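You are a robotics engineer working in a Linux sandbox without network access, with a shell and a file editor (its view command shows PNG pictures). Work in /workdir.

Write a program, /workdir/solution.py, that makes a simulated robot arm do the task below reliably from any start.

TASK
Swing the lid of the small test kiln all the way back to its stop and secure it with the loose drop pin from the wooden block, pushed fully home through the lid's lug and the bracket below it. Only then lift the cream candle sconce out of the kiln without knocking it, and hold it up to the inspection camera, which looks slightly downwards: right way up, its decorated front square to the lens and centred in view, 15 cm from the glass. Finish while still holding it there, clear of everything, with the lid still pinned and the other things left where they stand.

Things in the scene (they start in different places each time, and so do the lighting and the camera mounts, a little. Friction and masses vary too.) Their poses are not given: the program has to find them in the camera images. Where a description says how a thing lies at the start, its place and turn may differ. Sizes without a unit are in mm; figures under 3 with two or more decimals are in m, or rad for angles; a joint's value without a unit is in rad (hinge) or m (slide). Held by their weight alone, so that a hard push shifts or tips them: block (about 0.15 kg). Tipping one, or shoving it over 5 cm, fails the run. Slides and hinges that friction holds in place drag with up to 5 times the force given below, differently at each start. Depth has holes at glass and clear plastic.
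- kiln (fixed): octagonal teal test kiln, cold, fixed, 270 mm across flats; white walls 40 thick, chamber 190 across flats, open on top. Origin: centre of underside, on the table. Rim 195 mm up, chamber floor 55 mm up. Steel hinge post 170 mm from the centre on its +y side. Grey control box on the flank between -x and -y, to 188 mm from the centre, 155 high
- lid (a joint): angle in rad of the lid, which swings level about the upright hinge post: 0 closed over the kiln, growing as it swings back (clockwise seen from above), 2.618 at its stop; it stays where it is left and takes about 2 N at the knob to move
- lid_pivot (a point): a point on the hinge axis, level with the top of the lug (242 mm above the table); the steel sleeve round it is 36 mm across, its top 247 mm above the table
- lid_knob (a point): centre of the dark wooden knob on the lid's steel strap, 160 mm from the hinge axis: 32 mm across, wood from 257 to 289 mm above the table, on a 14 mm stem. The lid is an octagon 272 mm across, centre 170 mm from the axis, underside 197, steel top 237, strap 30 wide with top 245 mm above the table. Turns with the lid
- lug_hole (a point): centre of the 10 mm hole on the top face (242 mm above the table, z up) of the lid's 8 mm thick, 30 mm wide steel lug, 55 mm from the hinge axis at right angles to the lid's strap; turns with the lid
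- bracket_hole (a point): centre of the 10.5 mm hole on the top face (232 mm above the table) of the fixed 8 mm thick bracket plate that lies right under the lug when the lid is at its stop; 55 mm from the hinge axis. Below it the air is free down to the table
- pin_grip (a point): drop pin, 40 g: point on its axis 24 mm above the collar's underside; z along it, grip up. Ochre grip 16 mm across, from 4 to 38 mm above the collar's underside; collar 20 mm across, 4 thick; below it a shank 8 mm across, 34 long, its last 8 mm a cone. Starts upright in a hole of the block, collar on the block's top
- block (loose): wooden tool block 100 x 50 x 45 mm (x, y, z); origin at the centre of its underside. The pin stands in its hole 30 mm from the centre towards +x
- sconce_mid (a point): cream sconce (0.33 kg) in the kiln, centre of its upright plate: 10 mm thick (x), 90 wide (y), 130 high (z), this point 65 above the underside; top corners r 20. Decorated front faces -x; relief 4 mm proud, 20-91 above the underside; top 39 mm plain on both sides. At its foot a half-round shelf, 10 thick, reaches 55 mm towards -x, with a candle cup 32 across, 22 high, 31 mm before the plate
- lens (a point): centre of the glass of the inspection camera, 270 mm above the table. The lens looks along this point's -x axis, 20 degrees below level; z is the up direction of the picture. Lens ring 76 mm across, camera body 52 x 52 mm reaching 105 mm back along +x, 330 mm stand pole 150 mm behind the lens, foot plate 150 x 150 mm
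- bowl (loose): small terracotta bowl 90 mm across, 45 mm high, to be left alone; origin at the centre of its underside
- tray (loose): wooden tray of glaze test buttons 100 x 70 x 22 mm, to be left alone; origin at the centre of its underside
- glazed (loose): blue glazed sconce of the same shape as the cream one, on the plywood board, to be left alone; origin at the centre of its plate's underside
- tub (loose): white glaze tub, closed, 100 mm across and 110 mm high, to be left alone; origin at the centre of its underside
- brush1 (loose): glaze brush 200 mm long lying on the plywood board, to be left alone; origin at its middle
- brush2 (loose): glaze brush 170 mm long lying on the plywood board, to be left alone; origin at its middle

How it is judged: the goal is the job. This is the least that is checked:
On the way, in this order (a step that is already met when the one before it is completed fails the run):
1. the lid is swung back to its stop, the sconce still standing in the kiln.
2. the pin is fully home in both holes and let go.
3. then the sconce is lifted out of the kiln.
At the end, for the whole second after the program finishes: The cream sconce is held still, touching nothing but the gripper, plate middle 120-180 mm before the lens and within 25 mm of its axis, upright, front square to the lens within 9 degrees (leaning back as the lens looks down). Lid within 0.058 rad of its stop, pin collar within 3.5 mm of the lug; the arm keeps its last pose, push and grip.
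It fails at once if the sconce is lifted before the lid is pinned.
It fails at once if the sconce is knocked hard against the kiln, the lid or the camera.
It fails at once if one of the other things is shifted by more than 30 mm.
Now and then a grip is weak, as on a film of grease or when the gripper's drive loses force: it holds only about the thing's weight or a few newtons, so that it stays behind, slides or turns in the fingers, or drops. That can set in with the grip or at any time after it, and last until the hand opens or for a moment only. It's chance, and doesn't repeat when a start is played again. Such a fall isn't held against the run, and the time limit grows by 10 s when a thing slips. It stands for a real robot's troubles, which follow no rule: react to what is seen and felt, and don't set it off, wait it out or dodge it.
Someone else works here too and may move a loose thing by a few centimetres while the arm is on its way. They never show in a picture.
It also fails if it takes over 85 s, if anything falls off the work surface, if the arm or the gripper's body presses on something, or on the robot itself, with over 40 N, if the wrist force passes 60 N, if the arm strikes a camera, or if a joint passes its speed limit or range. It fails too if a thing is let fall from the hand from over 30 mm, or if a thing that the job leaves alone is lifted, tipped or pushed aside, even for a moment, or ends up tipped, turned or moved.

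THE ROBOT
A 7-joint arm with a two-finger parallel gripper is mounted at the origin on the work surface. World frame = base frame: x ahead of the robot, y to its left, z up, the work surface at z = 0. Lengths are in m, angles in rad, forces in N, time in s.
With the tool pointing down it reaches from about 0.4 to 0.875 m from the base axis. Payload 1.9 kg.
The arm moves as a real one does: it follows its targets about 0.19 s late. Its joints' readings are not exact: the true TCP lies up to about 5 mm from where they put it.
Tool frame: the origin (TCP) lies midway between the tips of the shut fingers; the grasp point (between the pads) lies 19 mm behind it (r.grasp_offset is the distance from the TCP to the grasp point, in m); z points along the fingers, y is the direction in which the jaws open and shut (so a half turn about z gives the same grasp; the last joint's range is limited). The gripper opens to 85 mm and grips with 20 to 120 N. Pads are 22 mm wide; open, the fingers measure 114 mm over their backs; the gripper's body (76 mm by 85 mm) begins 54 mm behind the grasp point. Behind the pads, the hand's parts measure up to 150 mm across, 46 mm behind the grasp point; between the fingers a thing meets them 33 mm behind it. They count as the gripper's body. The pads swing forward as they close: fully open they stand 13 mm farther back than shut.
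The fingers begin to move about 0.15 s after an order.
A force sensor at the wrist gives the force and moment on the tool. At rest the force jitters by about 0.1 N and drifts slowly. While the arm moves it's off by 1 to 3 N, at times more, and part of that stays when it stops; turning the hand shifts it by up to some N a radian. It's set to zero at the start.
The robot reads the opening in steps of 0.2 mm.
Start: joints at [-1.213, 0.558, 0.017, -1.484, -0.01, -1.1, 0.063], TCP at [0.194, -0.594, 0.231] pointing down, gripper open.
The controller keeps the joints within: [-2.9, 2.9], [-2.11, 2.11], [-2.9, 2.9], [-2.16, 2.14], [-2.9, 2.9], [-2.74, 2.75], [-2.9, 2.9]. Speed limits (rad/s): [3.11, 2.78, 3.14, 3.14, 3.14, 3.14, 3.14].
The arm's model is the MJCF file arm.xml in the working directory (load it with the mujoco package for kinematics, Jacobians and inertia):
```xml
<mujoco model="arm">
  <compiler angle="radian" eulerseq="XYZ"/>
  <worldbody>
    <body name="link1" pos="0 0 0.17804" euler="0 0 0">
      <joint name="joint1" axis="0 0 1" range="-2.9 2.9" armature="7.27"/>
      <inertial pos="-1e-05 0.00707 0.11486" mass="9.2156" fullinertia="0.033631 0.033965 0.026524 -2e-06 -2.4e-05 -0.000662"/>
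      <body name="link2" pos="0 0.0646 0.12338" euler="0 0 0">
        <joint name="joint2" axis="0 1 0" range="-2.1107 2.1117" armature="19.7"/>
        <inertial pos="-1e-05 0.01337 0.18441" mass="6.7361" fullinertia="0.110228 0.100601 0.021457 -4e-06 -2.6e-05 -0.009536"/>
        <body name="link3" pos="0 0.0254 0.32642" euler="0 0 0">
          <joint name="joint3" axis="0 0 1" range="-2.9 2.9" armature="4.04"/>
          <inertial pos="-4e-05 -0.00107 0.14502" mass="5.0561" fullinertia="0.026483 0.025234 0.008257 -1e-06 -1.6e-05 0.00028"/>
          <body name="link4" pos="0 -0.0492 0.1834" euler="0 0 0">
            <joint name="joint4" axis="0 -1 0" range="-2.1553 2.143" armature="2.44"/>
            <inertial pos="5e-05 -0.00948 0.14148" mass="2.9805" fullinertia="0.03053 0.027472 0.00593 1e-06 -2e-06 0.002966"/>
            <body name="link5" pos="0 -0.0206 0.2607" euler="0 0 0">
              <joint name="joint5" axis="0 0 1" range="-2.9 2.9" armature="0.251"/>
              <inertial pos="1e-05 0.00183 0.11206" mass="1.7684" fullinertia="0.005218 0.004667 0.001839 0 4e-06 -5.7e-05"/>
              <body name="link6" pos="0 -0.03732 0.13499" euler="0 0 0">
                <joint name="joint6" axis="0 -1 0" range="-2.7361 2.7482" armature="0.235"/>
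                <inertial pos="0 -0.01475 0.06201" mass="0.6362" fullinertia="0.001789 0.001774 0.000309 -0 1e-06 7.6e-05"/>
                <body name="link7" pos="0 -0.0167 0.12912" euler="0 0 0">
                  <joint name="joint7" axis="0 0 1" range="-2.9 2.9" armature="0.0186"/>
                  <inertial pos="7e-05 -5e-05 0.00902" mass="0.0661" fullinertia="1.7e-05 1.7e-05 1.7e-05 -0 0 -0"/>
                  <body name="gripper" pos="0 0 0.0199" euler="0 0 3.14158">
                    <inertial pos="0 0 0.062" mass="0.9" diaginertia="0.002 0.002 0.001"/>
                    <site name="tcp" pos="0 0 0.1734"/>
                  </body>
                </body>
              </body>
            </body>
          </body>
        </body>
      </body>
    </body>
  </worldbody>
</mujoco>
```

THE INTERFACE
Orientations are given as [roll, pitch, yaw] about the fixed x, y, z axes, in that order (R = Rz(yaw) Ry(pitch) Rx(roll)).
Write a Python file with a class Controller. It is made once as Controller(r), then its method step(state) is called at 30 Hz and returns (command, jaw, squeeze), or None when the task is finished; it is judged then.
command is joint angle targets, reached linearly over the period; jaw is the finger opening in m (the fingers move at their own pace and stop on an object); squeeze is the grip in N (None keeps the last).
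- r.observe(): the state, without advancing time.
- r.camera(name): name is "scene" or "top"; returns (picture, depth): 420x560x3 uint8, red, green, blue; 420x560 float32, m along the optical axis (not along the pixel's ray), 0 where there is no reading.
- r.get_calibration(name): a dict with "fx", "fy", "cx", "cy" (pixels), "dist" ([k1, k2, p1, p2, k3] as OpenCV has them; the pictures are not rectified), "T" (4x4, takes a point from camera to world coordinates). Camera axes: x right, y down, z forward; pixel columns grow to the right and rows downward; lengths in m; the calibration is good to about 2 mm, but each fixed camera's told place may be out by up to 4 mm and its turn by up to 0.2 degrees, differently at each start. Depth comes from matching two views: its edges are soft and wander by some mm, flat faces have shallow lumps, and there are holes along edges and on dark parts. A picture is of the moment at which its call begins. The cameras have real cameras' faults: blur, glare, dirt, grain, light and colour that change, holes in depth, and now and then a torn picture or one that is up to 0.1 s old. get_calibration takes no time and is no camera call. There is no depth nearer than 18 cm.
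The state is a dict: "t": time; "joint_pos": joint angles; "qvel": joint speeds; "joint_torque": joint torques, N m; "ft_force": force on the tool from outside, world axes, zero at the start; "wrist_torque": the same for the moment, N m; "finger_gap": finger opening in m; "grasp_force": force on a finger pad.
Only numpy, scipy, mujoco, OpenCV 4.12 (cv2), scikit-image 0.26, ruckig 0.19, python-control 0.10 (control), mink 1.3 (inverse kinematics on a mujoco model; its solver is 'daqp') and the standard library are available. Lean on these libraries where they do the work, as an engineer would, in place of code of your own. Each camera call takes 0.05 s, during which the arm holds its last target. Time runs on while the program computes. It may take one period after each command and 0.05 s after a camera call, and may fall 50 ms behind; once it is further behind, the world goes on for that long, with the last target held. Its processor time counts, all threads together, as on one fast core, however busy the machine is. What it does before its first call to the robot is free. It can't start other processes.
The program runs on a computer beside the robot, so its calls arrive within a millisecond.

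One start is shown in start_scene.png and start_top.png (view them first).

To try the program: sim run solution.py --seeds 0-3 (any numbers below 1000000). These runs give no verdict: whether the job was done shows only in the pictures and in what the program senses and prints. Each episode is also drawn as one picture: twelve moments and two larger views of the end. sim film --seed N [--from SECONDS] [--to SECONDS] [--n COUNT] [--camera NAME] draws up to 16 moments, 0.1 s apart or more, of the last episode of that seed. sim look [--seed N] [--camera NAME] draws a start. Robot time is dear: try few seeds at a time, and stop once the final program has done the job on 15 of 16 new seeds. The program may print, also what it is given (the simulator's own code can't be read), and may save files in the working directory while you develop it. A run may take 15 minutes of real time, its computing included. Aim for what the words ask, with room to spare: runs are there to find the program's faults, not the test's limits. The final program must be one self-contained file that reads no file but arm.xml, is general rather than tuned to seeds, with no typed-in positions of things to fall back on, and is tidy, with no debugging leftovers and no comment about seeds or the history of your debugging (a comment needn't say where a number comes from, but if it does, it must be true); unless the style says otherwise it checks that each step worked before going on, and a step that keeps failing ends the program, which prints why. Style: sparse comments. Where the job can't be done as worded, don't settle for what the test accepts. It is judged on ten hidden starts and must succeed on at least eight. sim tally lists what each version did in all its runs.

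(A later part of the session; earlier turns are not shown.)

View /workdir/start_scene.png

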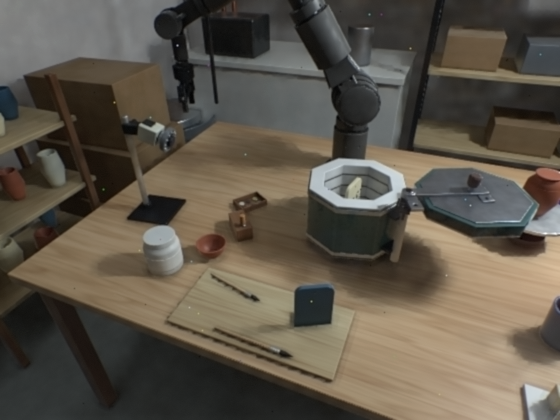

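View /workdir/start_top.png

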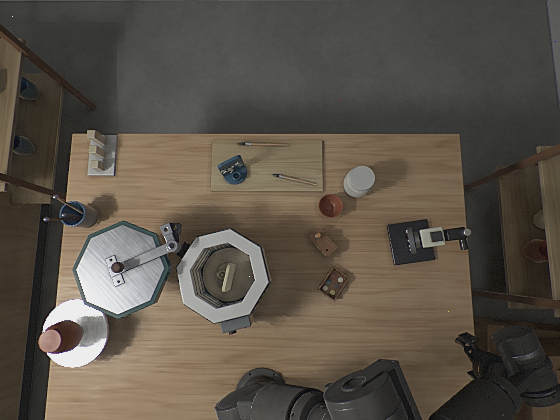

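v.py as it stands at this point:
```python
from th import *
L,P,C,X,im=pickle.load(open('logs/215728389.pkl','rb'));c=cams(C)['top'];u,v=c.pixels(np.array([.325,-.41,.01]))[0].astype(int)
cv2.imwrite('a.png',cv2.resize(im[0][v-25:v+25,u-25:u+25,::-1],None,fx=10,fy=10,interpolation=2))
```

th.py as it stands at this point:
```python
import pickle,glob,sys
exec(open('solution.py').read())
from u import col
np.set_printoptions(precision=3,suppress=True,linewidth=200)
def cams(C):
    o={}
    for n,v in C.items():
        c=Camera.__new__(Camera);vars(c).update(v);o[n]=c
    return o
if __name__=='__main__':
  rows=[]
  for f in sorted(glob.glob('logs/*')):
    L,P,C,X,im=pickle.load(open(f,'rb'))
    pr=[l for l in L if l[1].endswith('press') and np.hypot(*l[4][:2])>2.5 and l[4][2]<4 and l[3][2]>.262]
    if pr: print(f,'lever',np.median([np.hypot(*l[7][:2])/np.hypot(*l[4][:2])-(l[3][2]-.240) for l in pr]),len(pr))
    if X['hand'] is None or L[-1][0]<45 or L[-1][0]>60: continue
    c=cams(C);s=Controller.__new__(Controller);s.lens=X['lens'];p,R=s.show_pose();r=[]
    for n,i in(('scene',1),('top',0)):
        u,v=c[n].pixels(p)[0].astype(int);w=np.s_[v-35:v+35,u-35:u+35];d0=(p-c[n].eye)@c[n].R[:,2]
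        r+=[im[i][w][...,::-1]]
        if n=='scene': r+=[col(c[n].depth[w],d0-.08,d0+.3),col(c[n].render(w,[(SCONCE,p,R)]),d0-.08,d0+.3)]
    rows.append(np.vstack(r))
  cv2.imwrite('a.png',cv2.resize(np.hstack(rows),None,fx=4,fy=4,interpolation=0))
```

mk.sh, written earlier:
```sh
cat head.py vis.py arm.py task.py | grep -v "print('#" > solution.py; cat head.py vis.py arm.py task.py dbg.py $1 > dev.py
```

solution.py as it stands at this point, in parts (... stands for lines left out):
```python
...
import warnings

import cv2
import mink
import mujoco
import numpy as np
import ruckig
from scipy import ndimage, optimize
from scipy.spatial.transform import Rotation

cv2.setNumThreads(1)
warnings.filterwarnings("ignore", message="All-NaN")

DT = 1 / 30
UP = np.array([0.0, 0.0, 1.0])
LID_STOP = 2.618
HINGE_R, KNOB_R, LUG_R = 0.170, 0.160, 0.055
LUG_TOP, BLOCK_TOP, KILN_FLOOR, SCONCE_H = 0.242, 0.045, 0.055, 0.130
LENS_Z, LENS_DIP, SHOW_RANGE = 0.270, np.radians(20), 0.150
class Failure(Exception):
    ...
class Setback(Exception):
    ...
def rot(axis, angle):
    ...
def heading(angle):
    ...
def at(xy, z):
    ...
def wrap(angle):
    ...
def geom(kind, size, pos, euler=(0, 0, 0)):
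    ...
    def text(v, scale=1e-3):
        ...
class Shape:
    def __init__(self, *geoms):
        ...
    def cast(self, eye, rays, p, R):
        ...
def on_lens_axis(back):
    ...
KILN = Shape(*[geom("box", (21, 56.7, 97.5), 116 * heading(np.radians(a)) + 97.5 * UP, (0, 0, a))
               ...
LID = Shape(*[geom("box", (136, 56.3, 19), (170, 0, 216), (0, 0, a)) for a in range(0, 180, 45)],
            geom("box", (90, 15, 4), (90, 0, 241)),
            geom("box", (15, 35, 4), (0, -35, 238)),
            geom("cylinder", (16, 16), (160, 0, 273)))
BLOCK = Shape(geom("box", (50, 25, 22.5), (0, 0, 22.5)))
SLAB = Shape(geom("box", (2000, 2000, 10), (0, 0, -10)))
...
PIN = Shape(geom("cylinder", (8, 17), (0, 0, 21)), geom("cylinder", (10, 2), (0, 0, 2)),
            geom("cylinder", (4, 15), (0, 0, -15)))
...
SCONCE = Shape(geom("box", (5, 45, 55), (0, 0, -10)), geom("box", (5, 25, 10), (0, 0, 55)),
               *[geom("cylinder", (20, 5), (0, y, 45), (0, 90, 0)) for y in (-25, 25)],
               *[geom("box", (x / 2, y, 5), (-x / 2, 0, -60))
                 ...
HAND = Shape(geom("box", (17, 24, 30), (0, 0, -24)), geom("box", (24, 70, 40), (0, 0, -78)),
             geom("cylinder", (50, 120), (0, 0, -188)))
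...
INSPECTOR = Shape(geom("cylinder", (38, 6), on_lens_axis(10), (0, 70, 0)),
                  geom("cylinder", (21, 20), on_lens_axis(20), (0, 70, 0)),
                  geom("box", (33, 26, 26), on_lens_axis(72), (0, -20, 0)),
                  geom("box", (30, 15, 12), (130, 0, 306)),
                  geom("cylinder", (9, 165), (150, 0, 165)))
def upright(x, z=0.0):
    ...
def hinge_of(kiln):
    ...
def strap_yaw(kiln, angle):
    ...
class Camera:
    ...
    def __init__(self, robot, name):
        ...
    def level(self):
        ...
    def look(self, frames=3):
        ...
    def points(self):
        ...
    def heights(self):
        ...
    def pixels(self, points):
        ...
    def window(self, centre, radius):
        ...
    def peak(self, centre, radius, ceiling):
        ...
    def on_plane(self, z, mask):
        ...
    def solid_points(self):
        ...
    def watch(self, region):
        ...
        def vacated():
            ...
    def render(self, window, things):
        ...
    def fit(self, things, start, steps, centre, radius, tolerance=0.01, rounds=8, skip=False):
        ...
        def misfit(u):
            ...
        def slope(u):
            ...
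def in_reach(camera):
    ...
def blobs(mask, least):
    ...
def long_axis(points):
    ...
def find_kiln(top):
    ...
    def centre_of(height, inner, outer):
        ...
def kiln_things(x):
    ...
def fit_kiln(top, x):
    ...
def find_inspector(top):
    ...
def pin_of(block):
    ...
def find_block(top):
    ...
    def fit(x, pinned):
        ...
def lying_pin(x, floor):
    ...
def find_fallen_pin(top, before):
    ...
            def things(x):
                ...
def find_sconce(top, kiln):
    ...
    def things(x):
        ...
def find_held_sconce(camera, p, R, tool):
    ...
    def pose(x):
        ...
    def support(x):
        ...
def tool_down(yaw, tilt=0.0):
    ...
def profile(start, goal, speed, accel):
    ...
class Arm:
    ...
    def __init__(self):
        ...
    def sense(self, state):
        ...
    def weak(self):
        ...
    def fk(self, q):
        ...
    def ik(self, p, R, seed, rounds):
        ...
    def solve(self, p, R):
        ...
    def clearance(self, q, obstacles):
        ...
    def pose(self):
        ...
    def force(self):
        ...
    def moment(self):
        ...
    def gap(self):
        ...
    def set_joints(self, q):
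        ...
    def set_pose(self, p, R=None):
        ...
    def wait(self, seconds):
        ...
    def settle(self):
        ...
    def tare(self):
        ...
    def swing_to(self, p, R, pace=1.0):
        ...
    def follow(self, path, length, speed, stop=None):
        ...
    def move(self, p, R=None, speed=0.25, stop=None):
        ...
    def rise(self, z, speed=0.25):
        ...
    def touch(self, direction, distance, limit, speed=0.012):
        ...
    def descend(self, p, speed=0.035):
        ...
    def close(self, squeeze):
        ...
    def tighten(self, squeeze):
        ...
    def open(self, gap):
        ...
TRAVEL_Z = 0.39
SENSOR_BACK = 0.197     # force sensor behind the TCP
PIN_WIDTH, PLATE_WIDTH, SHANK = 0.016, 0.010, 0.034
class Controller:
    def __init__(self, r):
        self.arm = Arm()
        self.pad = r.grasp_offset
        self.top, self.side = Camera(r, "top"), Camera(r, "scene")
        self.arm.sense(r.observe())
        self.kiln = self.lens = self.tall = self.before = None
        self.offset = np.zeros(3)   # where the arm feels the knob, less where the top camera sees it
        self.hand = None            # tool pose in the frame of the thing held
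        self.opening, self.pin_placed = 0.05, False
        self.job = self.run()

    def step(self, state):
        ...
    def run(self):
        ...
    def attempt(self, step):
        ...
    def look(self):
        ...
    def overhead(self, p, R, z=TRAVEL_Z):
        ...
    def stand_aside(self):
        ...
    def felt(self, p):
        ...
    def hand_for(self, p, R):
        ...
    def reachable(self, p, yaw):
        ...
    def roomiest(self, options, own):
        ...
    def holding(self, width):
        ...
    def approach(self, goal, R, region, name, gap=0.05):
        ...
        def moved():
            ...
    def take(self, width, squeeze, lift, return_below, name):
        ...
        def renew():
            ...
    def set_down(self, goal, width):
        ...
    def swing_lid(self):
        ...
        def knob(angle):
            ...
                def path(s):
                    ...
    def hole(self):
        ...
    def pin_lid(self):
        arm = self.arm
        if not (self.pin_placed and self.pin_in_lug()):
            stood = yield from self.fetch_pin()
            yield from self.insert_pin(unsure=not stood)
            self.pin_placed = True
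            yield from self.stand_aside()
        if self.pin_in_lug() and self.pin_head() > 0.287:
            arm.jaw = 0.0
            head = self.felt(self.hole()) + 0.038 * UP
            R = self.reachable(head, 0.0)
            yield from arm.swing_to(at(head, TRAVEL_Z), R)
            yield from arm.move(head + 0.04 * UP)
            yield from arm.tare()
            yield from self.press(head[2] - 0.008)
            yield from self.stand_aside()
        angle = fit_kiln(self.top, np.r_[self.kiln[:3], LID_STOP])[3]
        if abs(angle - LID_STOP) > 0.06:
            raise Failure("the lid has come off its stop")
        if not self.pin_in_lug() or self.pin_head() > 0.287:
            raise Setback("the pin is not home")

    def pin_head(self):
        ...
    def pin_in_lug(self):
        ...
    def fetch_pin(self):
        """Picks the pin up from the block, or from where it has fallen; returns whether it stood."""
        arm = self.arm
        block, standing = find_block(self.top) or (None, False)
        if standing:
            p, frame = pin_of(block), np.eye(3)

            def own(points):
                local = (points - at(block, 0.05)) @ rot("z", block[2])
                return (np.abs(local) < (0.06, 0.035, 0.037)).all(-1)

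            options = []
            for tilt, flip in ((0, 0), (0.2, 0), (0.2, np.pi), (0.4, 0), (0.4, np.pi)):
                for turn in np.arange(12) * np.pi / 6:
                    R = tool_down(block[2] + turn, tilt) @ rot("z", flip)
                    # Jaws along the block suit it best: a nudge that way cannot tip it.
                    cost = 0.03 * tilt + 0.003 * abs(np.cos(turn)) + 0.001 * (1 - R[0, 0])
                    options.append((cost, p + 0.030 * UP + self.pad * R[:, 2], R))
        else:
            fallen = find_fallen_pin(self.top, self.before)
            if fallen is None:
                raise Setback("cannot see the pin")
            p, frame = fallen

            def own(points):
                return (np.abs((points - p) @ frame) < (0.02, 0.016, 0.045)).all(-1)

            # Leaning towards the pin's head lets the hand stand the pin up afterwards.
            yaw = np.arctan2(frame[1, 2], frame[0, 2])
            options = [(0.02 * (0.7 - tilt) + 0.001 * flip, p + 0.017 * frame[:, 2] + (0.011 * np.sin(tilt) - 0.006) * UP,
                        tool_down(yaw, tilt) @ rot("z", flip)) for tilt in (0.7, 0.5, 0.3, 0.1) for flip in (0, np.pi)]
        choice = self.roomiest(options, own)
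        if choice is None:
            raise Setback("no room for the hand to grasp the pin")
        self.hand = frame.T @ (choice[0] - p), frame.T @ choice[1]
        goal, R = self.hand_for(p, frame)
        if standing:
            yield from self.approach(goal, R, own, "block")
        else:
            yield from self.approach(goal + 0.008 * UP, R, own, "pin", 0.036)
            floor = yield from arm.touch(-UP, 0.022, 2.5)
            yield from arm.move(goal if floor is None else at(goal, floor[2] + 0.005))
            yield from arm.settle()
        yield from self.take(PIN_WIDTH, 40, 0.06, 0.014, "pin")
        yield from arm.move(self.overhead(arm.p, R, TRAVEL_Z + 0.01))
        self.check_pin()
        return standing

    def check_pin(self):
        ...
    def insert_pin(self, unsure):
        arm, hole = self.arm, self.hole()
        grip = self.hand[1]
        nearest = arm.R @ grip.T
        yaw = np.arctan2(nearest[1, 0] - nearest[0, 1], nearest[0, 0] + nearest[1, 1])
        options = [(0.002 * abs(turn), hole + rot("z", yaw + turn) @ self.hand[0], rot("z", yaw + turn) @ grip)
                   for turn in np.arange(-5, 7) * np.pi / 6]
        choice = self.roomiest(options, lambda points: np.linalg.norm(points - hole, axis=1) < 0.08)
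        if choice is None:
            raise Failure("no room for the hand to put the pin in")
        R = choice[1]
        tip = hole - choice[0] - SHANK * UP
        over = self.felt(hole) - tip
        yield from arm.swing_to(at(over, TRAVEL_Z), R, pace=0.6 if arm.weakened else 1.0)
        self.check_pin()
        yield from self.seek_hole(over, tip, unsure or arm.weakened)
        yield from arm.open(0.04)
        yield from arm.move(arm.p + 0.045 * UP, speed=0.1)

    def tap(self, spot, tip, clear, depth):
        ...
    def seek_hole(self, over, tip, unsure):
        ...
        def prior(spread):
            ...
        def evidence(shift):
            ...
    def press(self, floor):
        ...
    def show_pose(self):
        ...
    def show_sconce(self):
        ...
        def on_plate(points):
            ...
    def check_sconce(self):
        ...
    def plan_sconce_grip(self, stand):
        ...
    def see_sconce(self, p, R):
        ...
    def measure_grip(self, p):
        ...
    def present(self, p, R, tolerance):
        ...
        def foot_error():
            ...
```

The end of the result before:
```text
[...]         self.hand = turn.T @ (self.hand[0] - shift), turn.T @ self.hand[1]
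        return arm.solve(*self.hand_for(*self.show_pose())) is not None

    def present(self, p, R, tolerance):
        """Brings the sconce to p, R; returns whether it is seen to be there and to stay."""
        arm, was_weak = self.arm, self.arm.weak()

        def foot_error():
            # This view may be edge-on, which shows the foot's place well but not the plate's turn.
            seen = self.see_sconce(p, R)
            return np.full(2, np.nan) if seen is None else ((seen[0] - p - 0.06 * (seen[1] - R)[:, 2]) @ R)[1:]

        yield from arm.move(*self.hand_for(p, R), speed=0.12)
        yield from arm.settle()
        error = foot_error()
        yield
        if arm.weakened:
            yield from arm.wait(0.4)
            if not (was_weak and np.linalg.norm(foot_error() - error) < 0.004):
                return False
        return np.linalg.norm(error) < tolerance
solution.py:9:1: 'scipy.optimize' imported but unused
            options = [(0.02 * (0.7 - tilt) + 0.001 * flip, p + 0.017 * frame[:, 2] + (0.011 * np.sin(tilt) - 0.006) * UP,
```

```bash
cd /workdir; python - <<'E'
def rep(a,b):
    global s
    assert a in s,a
    s=s.replace(a,b)
s=open('head.py').read();rep("ndimage, optimize","ndimage");open('head.py','w').write(s)
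s=open('task.py').read()
rep("            self.pin_placed = True\n","")
rep("        yield from self.seek_hole(","        self.pin_placed = True\n        yield from self.seek_hole(")
s=s.replace("pin_placed","pin_offered")
rep("a nudge that way cannot tip it.","a nudge that way is least apt to tip it.")
rep('''            options = [(0.02 * (0.7 - tilt) + 0.001 * flip, p + 0.017 * frame[:, 2] + (0.011 * np.sin(tilt) - 0.006) * UP,
                        tool_down(yaw, tilt) @ rot("z", flip)) for tilt in (0.7, 0.5, 0.3, 0.1) for flip in (0, np.pi)]
''','''            options = [(0.02 * (0.7 - tilt) + 0.001 * flip,
                        p + 0.017 * frame[:, 2] + (0.011 * np.sin(tilt) - 0.006) * UP,
                        tool_down(yaw, tilt) @ rot("z", flip))
                       for tilt in (0.7, 0.5, 0.3, 0.1) for flip in (0, np.pi)]
''')
open('task.py','w').write(s)
E
sh mk.sh; python -m pyflakes solution.py; grep -n "print(" solution.py; sim run solution.py --seeds 1000-1007
```

```text
628:            print(f"Stopped at {state['t']:.1f} s: {reason}")
642:        print("Done: the lid is pinned and the sconce is held before the lens.")
650:            print(f"At {self.arm.state['t']:.1f} s: {reason}")
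748:            print(f"At {arm.state['t']:.1f} s: the grip on the {name} is weak, taking it afresh")
seed 1000: ran (51.48 s, 0.65 s of it while the program computed)
  peaks (forces smoothed over 0.04 s; joint_speed as a share of its limit): {'wrist_N': 24.76, 'joint_speed': 0.61}
  printed:
    Done: the lid is pinned and the sconce is held before the lens.
seed 1001: ran (49.43 s, 0.53 s of it while the program computed)
  peaks (forces smoothed over 0.04 s; joint_speed as a share of its limit): {'wrist_N': 23.75, 'joint_speed': 0.61}
  printed:
    Done: the lid is pinned and the sconce is held before the lens.
seed 1002: ran (49.57 s, 0.73 s of it while the program computed)
  peaks (forces smoothed over 0.04 s; joint_speed as a share of its limit): {'wrist_N': 26.69, 'joint_speed': 0.61}
  printed:
    Done: the lid is pinned and the sconce is held before the lens.
seed 1003: ran (48.78 s, 0.72 s of it while the program computed)
  peaks (forces smoothed over 0.04 s; joint_speed as a share of its limit): {'wrist_N': 24.76, 'joint_speed': 0.61}
  printed:
    Done: the lid is pinned and the sconce is held before the lens.
seed 1004: ran (50.77 s, 0.6 s of it while the program computed)
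  peaks (forces smoothed over 0.04 s; joint_speed as a share of its limit): {'wrist_N': 25.14, 'joint_speed': 0.61}
  printed:
    Done: the lid is pinned and the sconce is held before the lens.
seed 1005: ran (50.31 s, 0.47 s of it while the program computed)
  peaks (forces smoothed over 0.04 s; joint_speed as a share of its limit): {'wrist_N': 26.83, 'joint_speed': 0.61}
  printed:
    Done: the lid is pinned and the sconce is held before the lens.
seed 1006: ran (50.73 s, 0.53 s of it while the program computed)
  peaks (forces smoothed over 0.04 s; joint_speed as a share of its limit): {'wrist_N': 24.51, 'joint_speed': 0.61}
  printed:
    Done: the lid is pinned and the sconce is held before the lens.
seed 1007: ran (52.79 s, 0.46 s of it while the program computed)
  peaks (forces smoothed over 0.04 s; joint_speed as a share of its limit): {'wrist_N': 20.75, 'joint_speed': 0.61}
  printed:
    Done: the lid is pinned and the sconce is held before the lens.
seed 1000 drawn, picture: /workdir/pics/film_64_1000.png
seed 1001 drawn, picture: /workdir/pics/film_64_1001.png
seed 1002 drawn, picture: /workdir/pics/film_64_1002.png
seed 1003 drawn, picture: /workdir/pics/film_64_1003.png
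seed 1004 drawn, picture: /workdir/pics/film_64_1004.png
seed 1005 drawn, picture: /workdir/pics/film_64_1005.png
seed 1006 drawn, picture: /workdir/pics/film_64_1006.png
seed 1007 drawn, picture: /workdir/pics/film_64_1007.png
8 run
```

```bash
cd /workdir; sim run solution.py --seeds 1008-1015 | grep -v 'drawn\|printed'; cat > v.py <<'E'
import cv2,glob,numpy as np
for k in (0,1):
    o=[]
    for s in range(1000+8*k,1008+8*k):
        im=cv2.imread(glob.glob(f'pics/film_*_{s}.png')[0])
        a=np.hstack([im[800:1030,70:530],im[760:990,690:1190]]);cv2.putText(a,str(s),(5,20),0,.7,(0,255,255),2);o.append(a)
    cv2.imwrite(f'e{k}.png',np.vstack([np.hstack(o[i:i+2]) for i in range(0,8,2)]))
E
python v.py; sim tally solution.py
```

View /workdir/e0.png

View /workdir/e1.png

```text
seed 1008: ran (55.38 s, 0.54 s of it while the program computed)
  peaks (forces smoothed over 0.04 s; joint_speed as a share of its limit): {'wrist_N': 23.69, 'joint_speed': 0.61}
    At 44.2 s: the grip on the sconce is weak, taking it afresh
    Done: the lid is pinned and the sconce is held before the lens.
seed 1009: ran (57.3 s, 0.67 s of it while the program computed)
  peaks (forces smoothed over 0.04 s; joint_speed as a share of its limit): {'wrist_N': 20.25, 'joint_speed': 0.61}
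    At 44.3 s: the grip on the sconce is weak, taking it afresh
    Done: the lid is pinned and the sconce is held before the lens.
seed 1010: ran (56.57 s, 0.57 s of it while the program computed)
  peaks (forces smoothed over 0.04 s; joint_speed as a share of its limit): {'wrist_N': 23.39, 'joint_speed': 0.61}
    At 24.2 s: the grip on the pin is weak, taking it afresh
    Done: the lid is pinned and the sconce is held before the lens.
seed 1011: ran (47.55 s, 0.85 s of it while the program computed)
  peaks (forces smoothed over 0.04 s; joint_speed as a share of its limit): {'wrist_N': 21.79, 'joint_speed': 0.61}
    Done: the lid is pinned and the sconce is held before the lens.
seed 1012: ran (49.58 s, 0.51 s of it while the program computed)
  peaks (forces smoothed over 0.04 s; joint_speed as a share of its limit): {'wrist_N': 22.33, 'joint_speed': 0.61}
    Done: the lid is pinned and the sconce is held before the lens.
seed 1013: ran (48.21 s, 0.61 s of it while the program computed)
  peaks (forces smoothed over 0.04 s; joint_speed as a share of its limit): {'wrist_N': 23.49, 'joint_speed': 0.61}
    Done: the lid is pinned and the sconce is held before the lens.
seed 1014: ran (49.8 s, 0.57 s of it while the program computed)
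  peaks (forces smoothed over 0.04 s; joint_speed as a share of its limit): {'wrist_N': 22.71, 'joint_speed': 0.61}
    Done: the lid is pinned and the sconce is held before the lens.
seed 1015: ran (48.67 s, 0.6 s of it while the program computed)
  peaks (forces smoothed over 0.04 s; joint_speed as a share of its limit): {'wrist_N': 24.7, 'joint_speed': 0.61}
    Done: the lid is pinned and the sconce is held before the lens.
8 run
versions 1-3: 13 runs
version 4, dev.py: 2 runs, on seeds 0-1; peak wrist force 31 N, highest fall 0 mm, largest shift of a thing to be left alone 4 mm
version 5, dev.py: 6 runs, on seeds 2-7; peak wrist force 46 N, highest fall 0 mm, largest shift of a thing to be left alone 6 mm
version 6, dev.py: 6 runs, on seeds 4-9; peak wrist force 27 N, highest fall 0 mm, largest shift of a thing to be left alone 5 mm
version 7, dev.py: 4 runs, on seeds 10-13; peak wrist force 25 N, highest fall 201 mm, largest shift of a thing to be left alone 31 mm
version 8, dev.py: 12 runs, on seeds 14-25; peak wrist force 27 N, highest fall 0 mm, largest shift of a thing to be left alone 4 mm
version 9, dev.py: 4 runs, on seeds 18,21,26-27; peak wrist force 25 N, highest fall 278 mm, largest shift of a thing to be left alone 6 mm
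version 10, dev.py: 3 runs, on seeds 26-28; peak wrist force 43 N, highest fall 30 mm, largest shift of a thing to be left alone 3 mm
version 11, dev.py: 2 runs, on seeds 30-31; peak wrist force 25 N, highest fall 0 mm, largest shift of a thing to be left alone 2 mm
version 12, dev.py: 1 runs, on seeds 32; peak wrist force 24 N, highest fall 0 mm, largest shift of a thing to be left alone 2 mm
version 13, dev.py: 1 runs, on seeds 28; peak wrist force 23 N, highest fall 19 mm, largest shift of a thing to be left alone 2 mm
version 14, dev.py: 2 runs, on seeds 33-34; peak wrist force 34 N, highest fall 0 mm, largest shift of a thing to be left alone 3 mm
version 15, solution.py as it stands: 16 runs, on seeds 1000-1015; peak wrist force 27 N, highest fall 0 mm, largest shift of a thing to be left alone 7 mm
```

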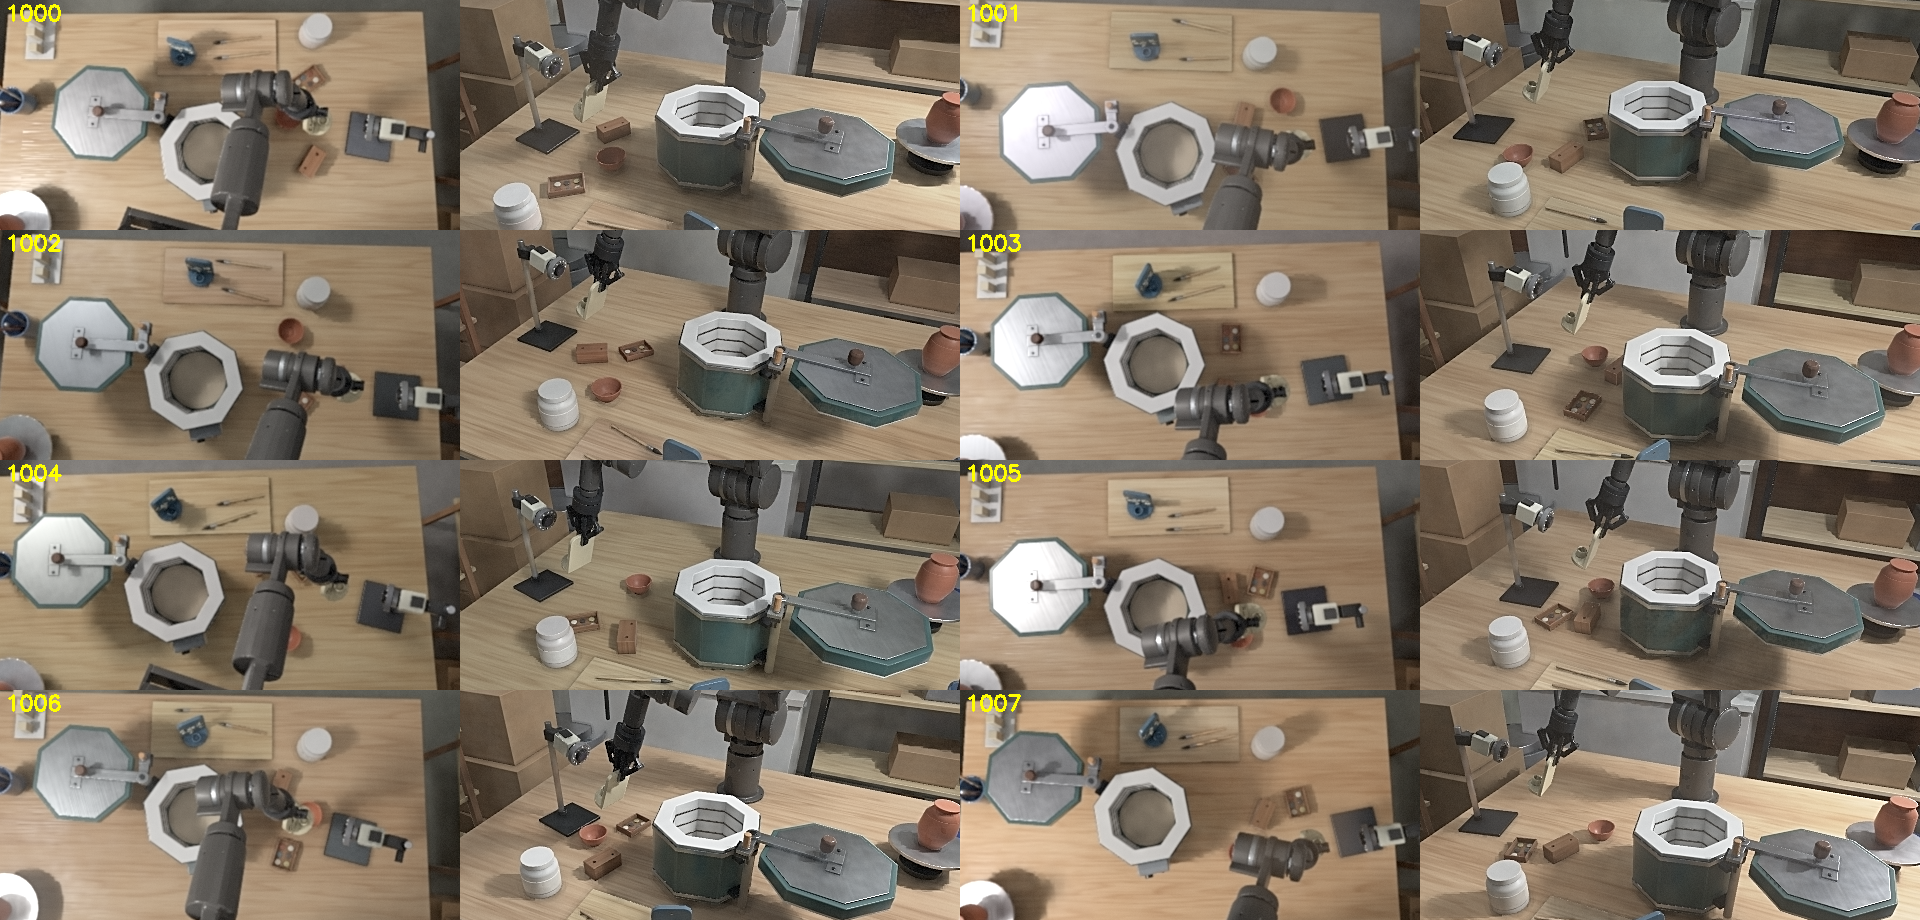

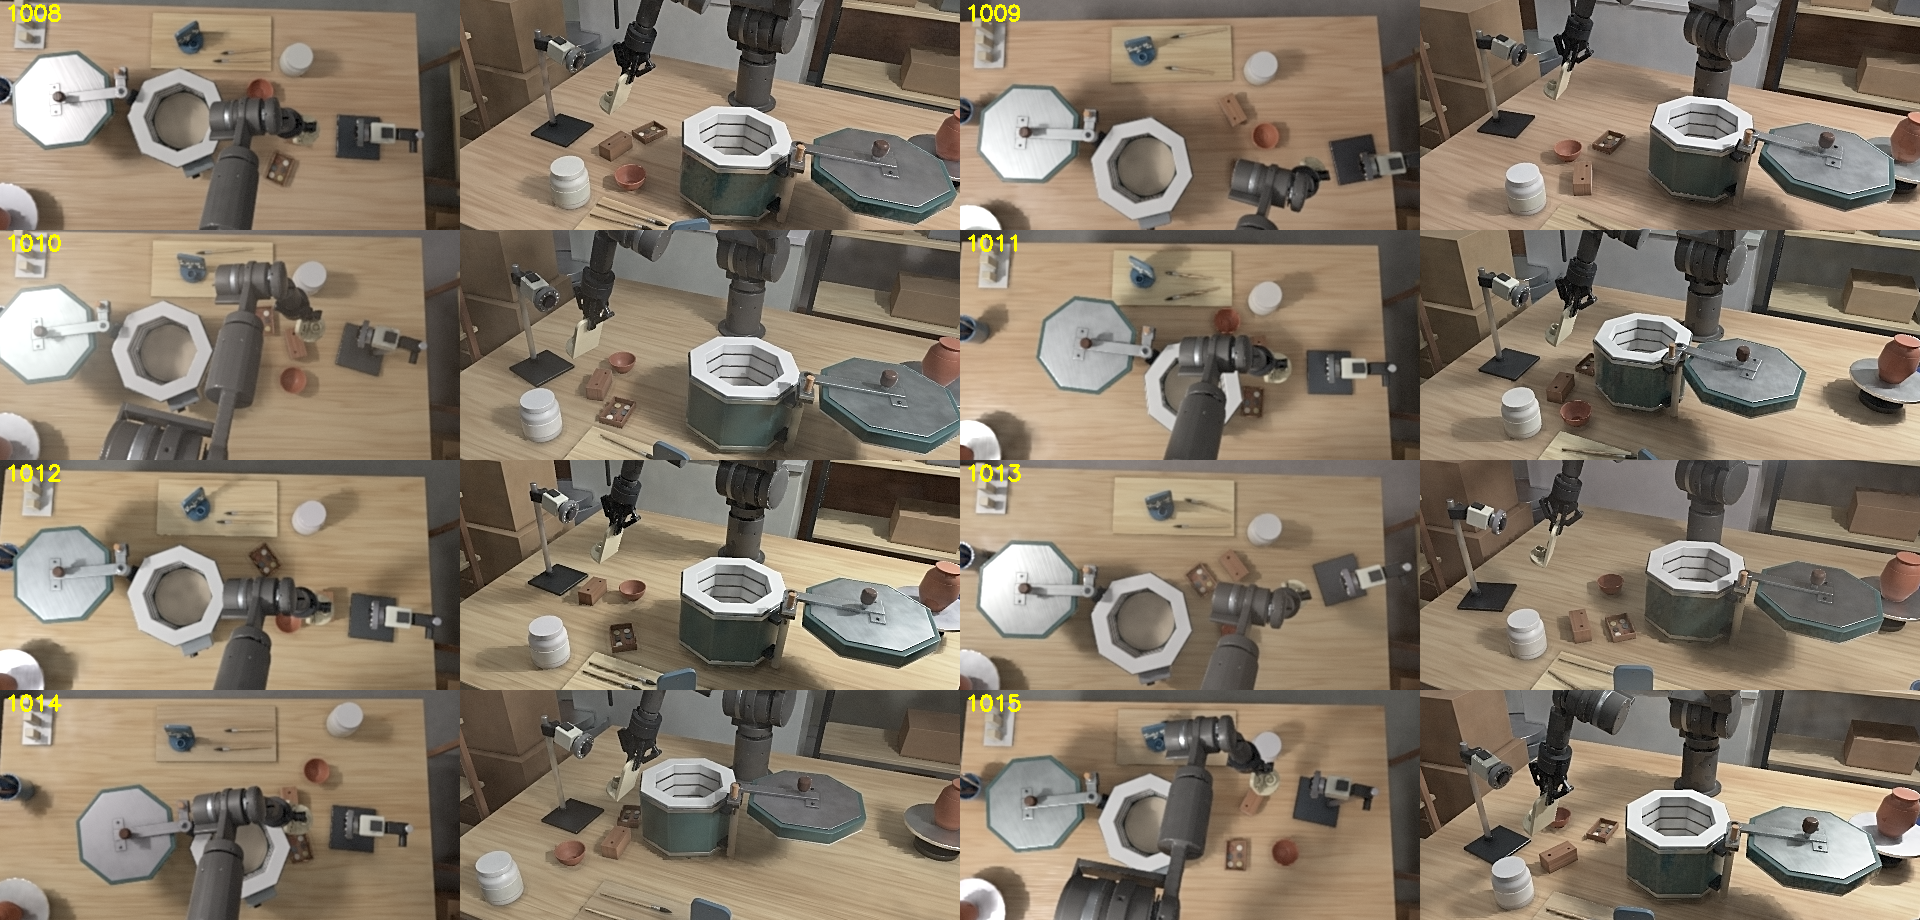

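```bash
cd /workdir; cat > th6.py <<'E'
from th import *
for f in sorted(glob.glob('logs/*')):
    L,P,C,X,im=pickle.load(open(f,'rb'));c=cams(C)['top'];T=[p for p in P if p[1]=='top']
    ts=[l[0] for l in L if 'show_sconce' in l[1]]
    if not ts: continue
    c.depth=T[0][2].astype('f4');a=find_block(c)[0]
    c.depth=[p for p in T if p[0]<=ts[0]][-1][2].astype('f4');b=find_block(c)[0]
    lift=[l for l in L if 'fetch_pin/take/move' in l[1]];dev=max(np.hypot(*(l[3]-lift[0][3])[:2]) for l in lift[:40])
    sl=[l for l in L if 'show_sconce/take/move' in l[1] and l[3][2]>.165];cl=[l for l in L if 'show_sconce/take/close' in l[1]]
    print(f,'block %.1f mm %.1f deg; lift wander %.1f; sconce side force %.1f, close force %.1f'%(np.hypot(*(a-b)[:2])*1e3,np.degrees(wrap(2*(a[2]-b[2]))/2),dev*1e3,max(np.hypot(*l[4][:2]) for l in sl),max(np.linalg.norm(l[4]) for l in cl)))
E
python th6.py; sim film --seed 1010 --from 0 --to 56 --n 2 --camera top
```

```text
logs/215304961.pkl block 2.5 mm 1.1 deg; lift wander 3.7; sconce side force 1.8, close force 6.7
logs/215305232.pkl block 1.8 mm 0.0 deg; lift wander 3.5; sconce side force 1.9, close force 5.2
logs/215305866.pkl block 0.7 mm -2.5 deg; lift wander 3.4; sconce side force 1.3, close force 8.5
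logs/215305973.pkl block 3.1 mm -0.1 deg; lift wander 3.8; sconce side force 2.1, close force 4.0
logs/215356378.pkl block 1.3 mm -1.2 deg; lift wander 3.8; sconce side force 2.1, close force 12.4
logs/215357696.pkl block 2.3 mm -1.9 deg; lift wander 3.8; sconce side force 2.3, close force 2.7
logs/215359688.pkl block 3.8 mm -1.7 deg; lift wander 3.7; sconce side force 1.5, close force 5.1
logs/215361409.pkl block 0.8 mm -1.1 deg; lift wander 3.5; sconce side force 1.6, close force 7.8
logs/215411827.pkl block 3.2 mm 0.6 deg; lift wander 3.5; sconce side force 1.7, close force 16.1
logs/215414799.pkl block 2.3 mm -0.5 deg; lift wander 2.3; sconce side force 1.9, close force 10.2
logs/215415474.pkl block 2.9 mm -0.2 deg; lift wander 3.5; sconce side force 1.9, close force 6.7
logs/215416369.pkl block 0.3 mm -1.5 deg; lift wander 2.4; sconce side force 1.8, close force 6.8
logs/215596351.pkl block 3.1 mm -1.2 deg; lift wander 3.5; sconce side force 2.0, close force 7.0
logs/215600882.pkl block 5.6 mm -1.7 deg; lift wander 3.7; sconce side force 2.1, close force 5.6
logs/215718070.pkl block 1.5 mm 0.5 deg; lift wander 3.4; sconce side force 1.6, close force 12.7
logs/215721928.pkl block 3.0 mm -0.6 deg; lift wander 3.8; sconce side force 1.3, close force 2.8
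picture: /workdir/pics/part_0_1010.png
Traceback (most recent call last):
  File "/workdir/th6.py", line 8, in <module>
    lift=[l for l in L if 'fetch_pin/take/move' in l[1]];dev=max(np.hypot(*(l[3]-lift[0][3])[:2]) for l in lift[:40])
                                                             ~~~^^^^^^^^^^^^^^^^^^^^^^^^^^^^^^^^^^^^^^^^^^^^^^^^^^^^^
ValueError: max() iterable argument is empty
```

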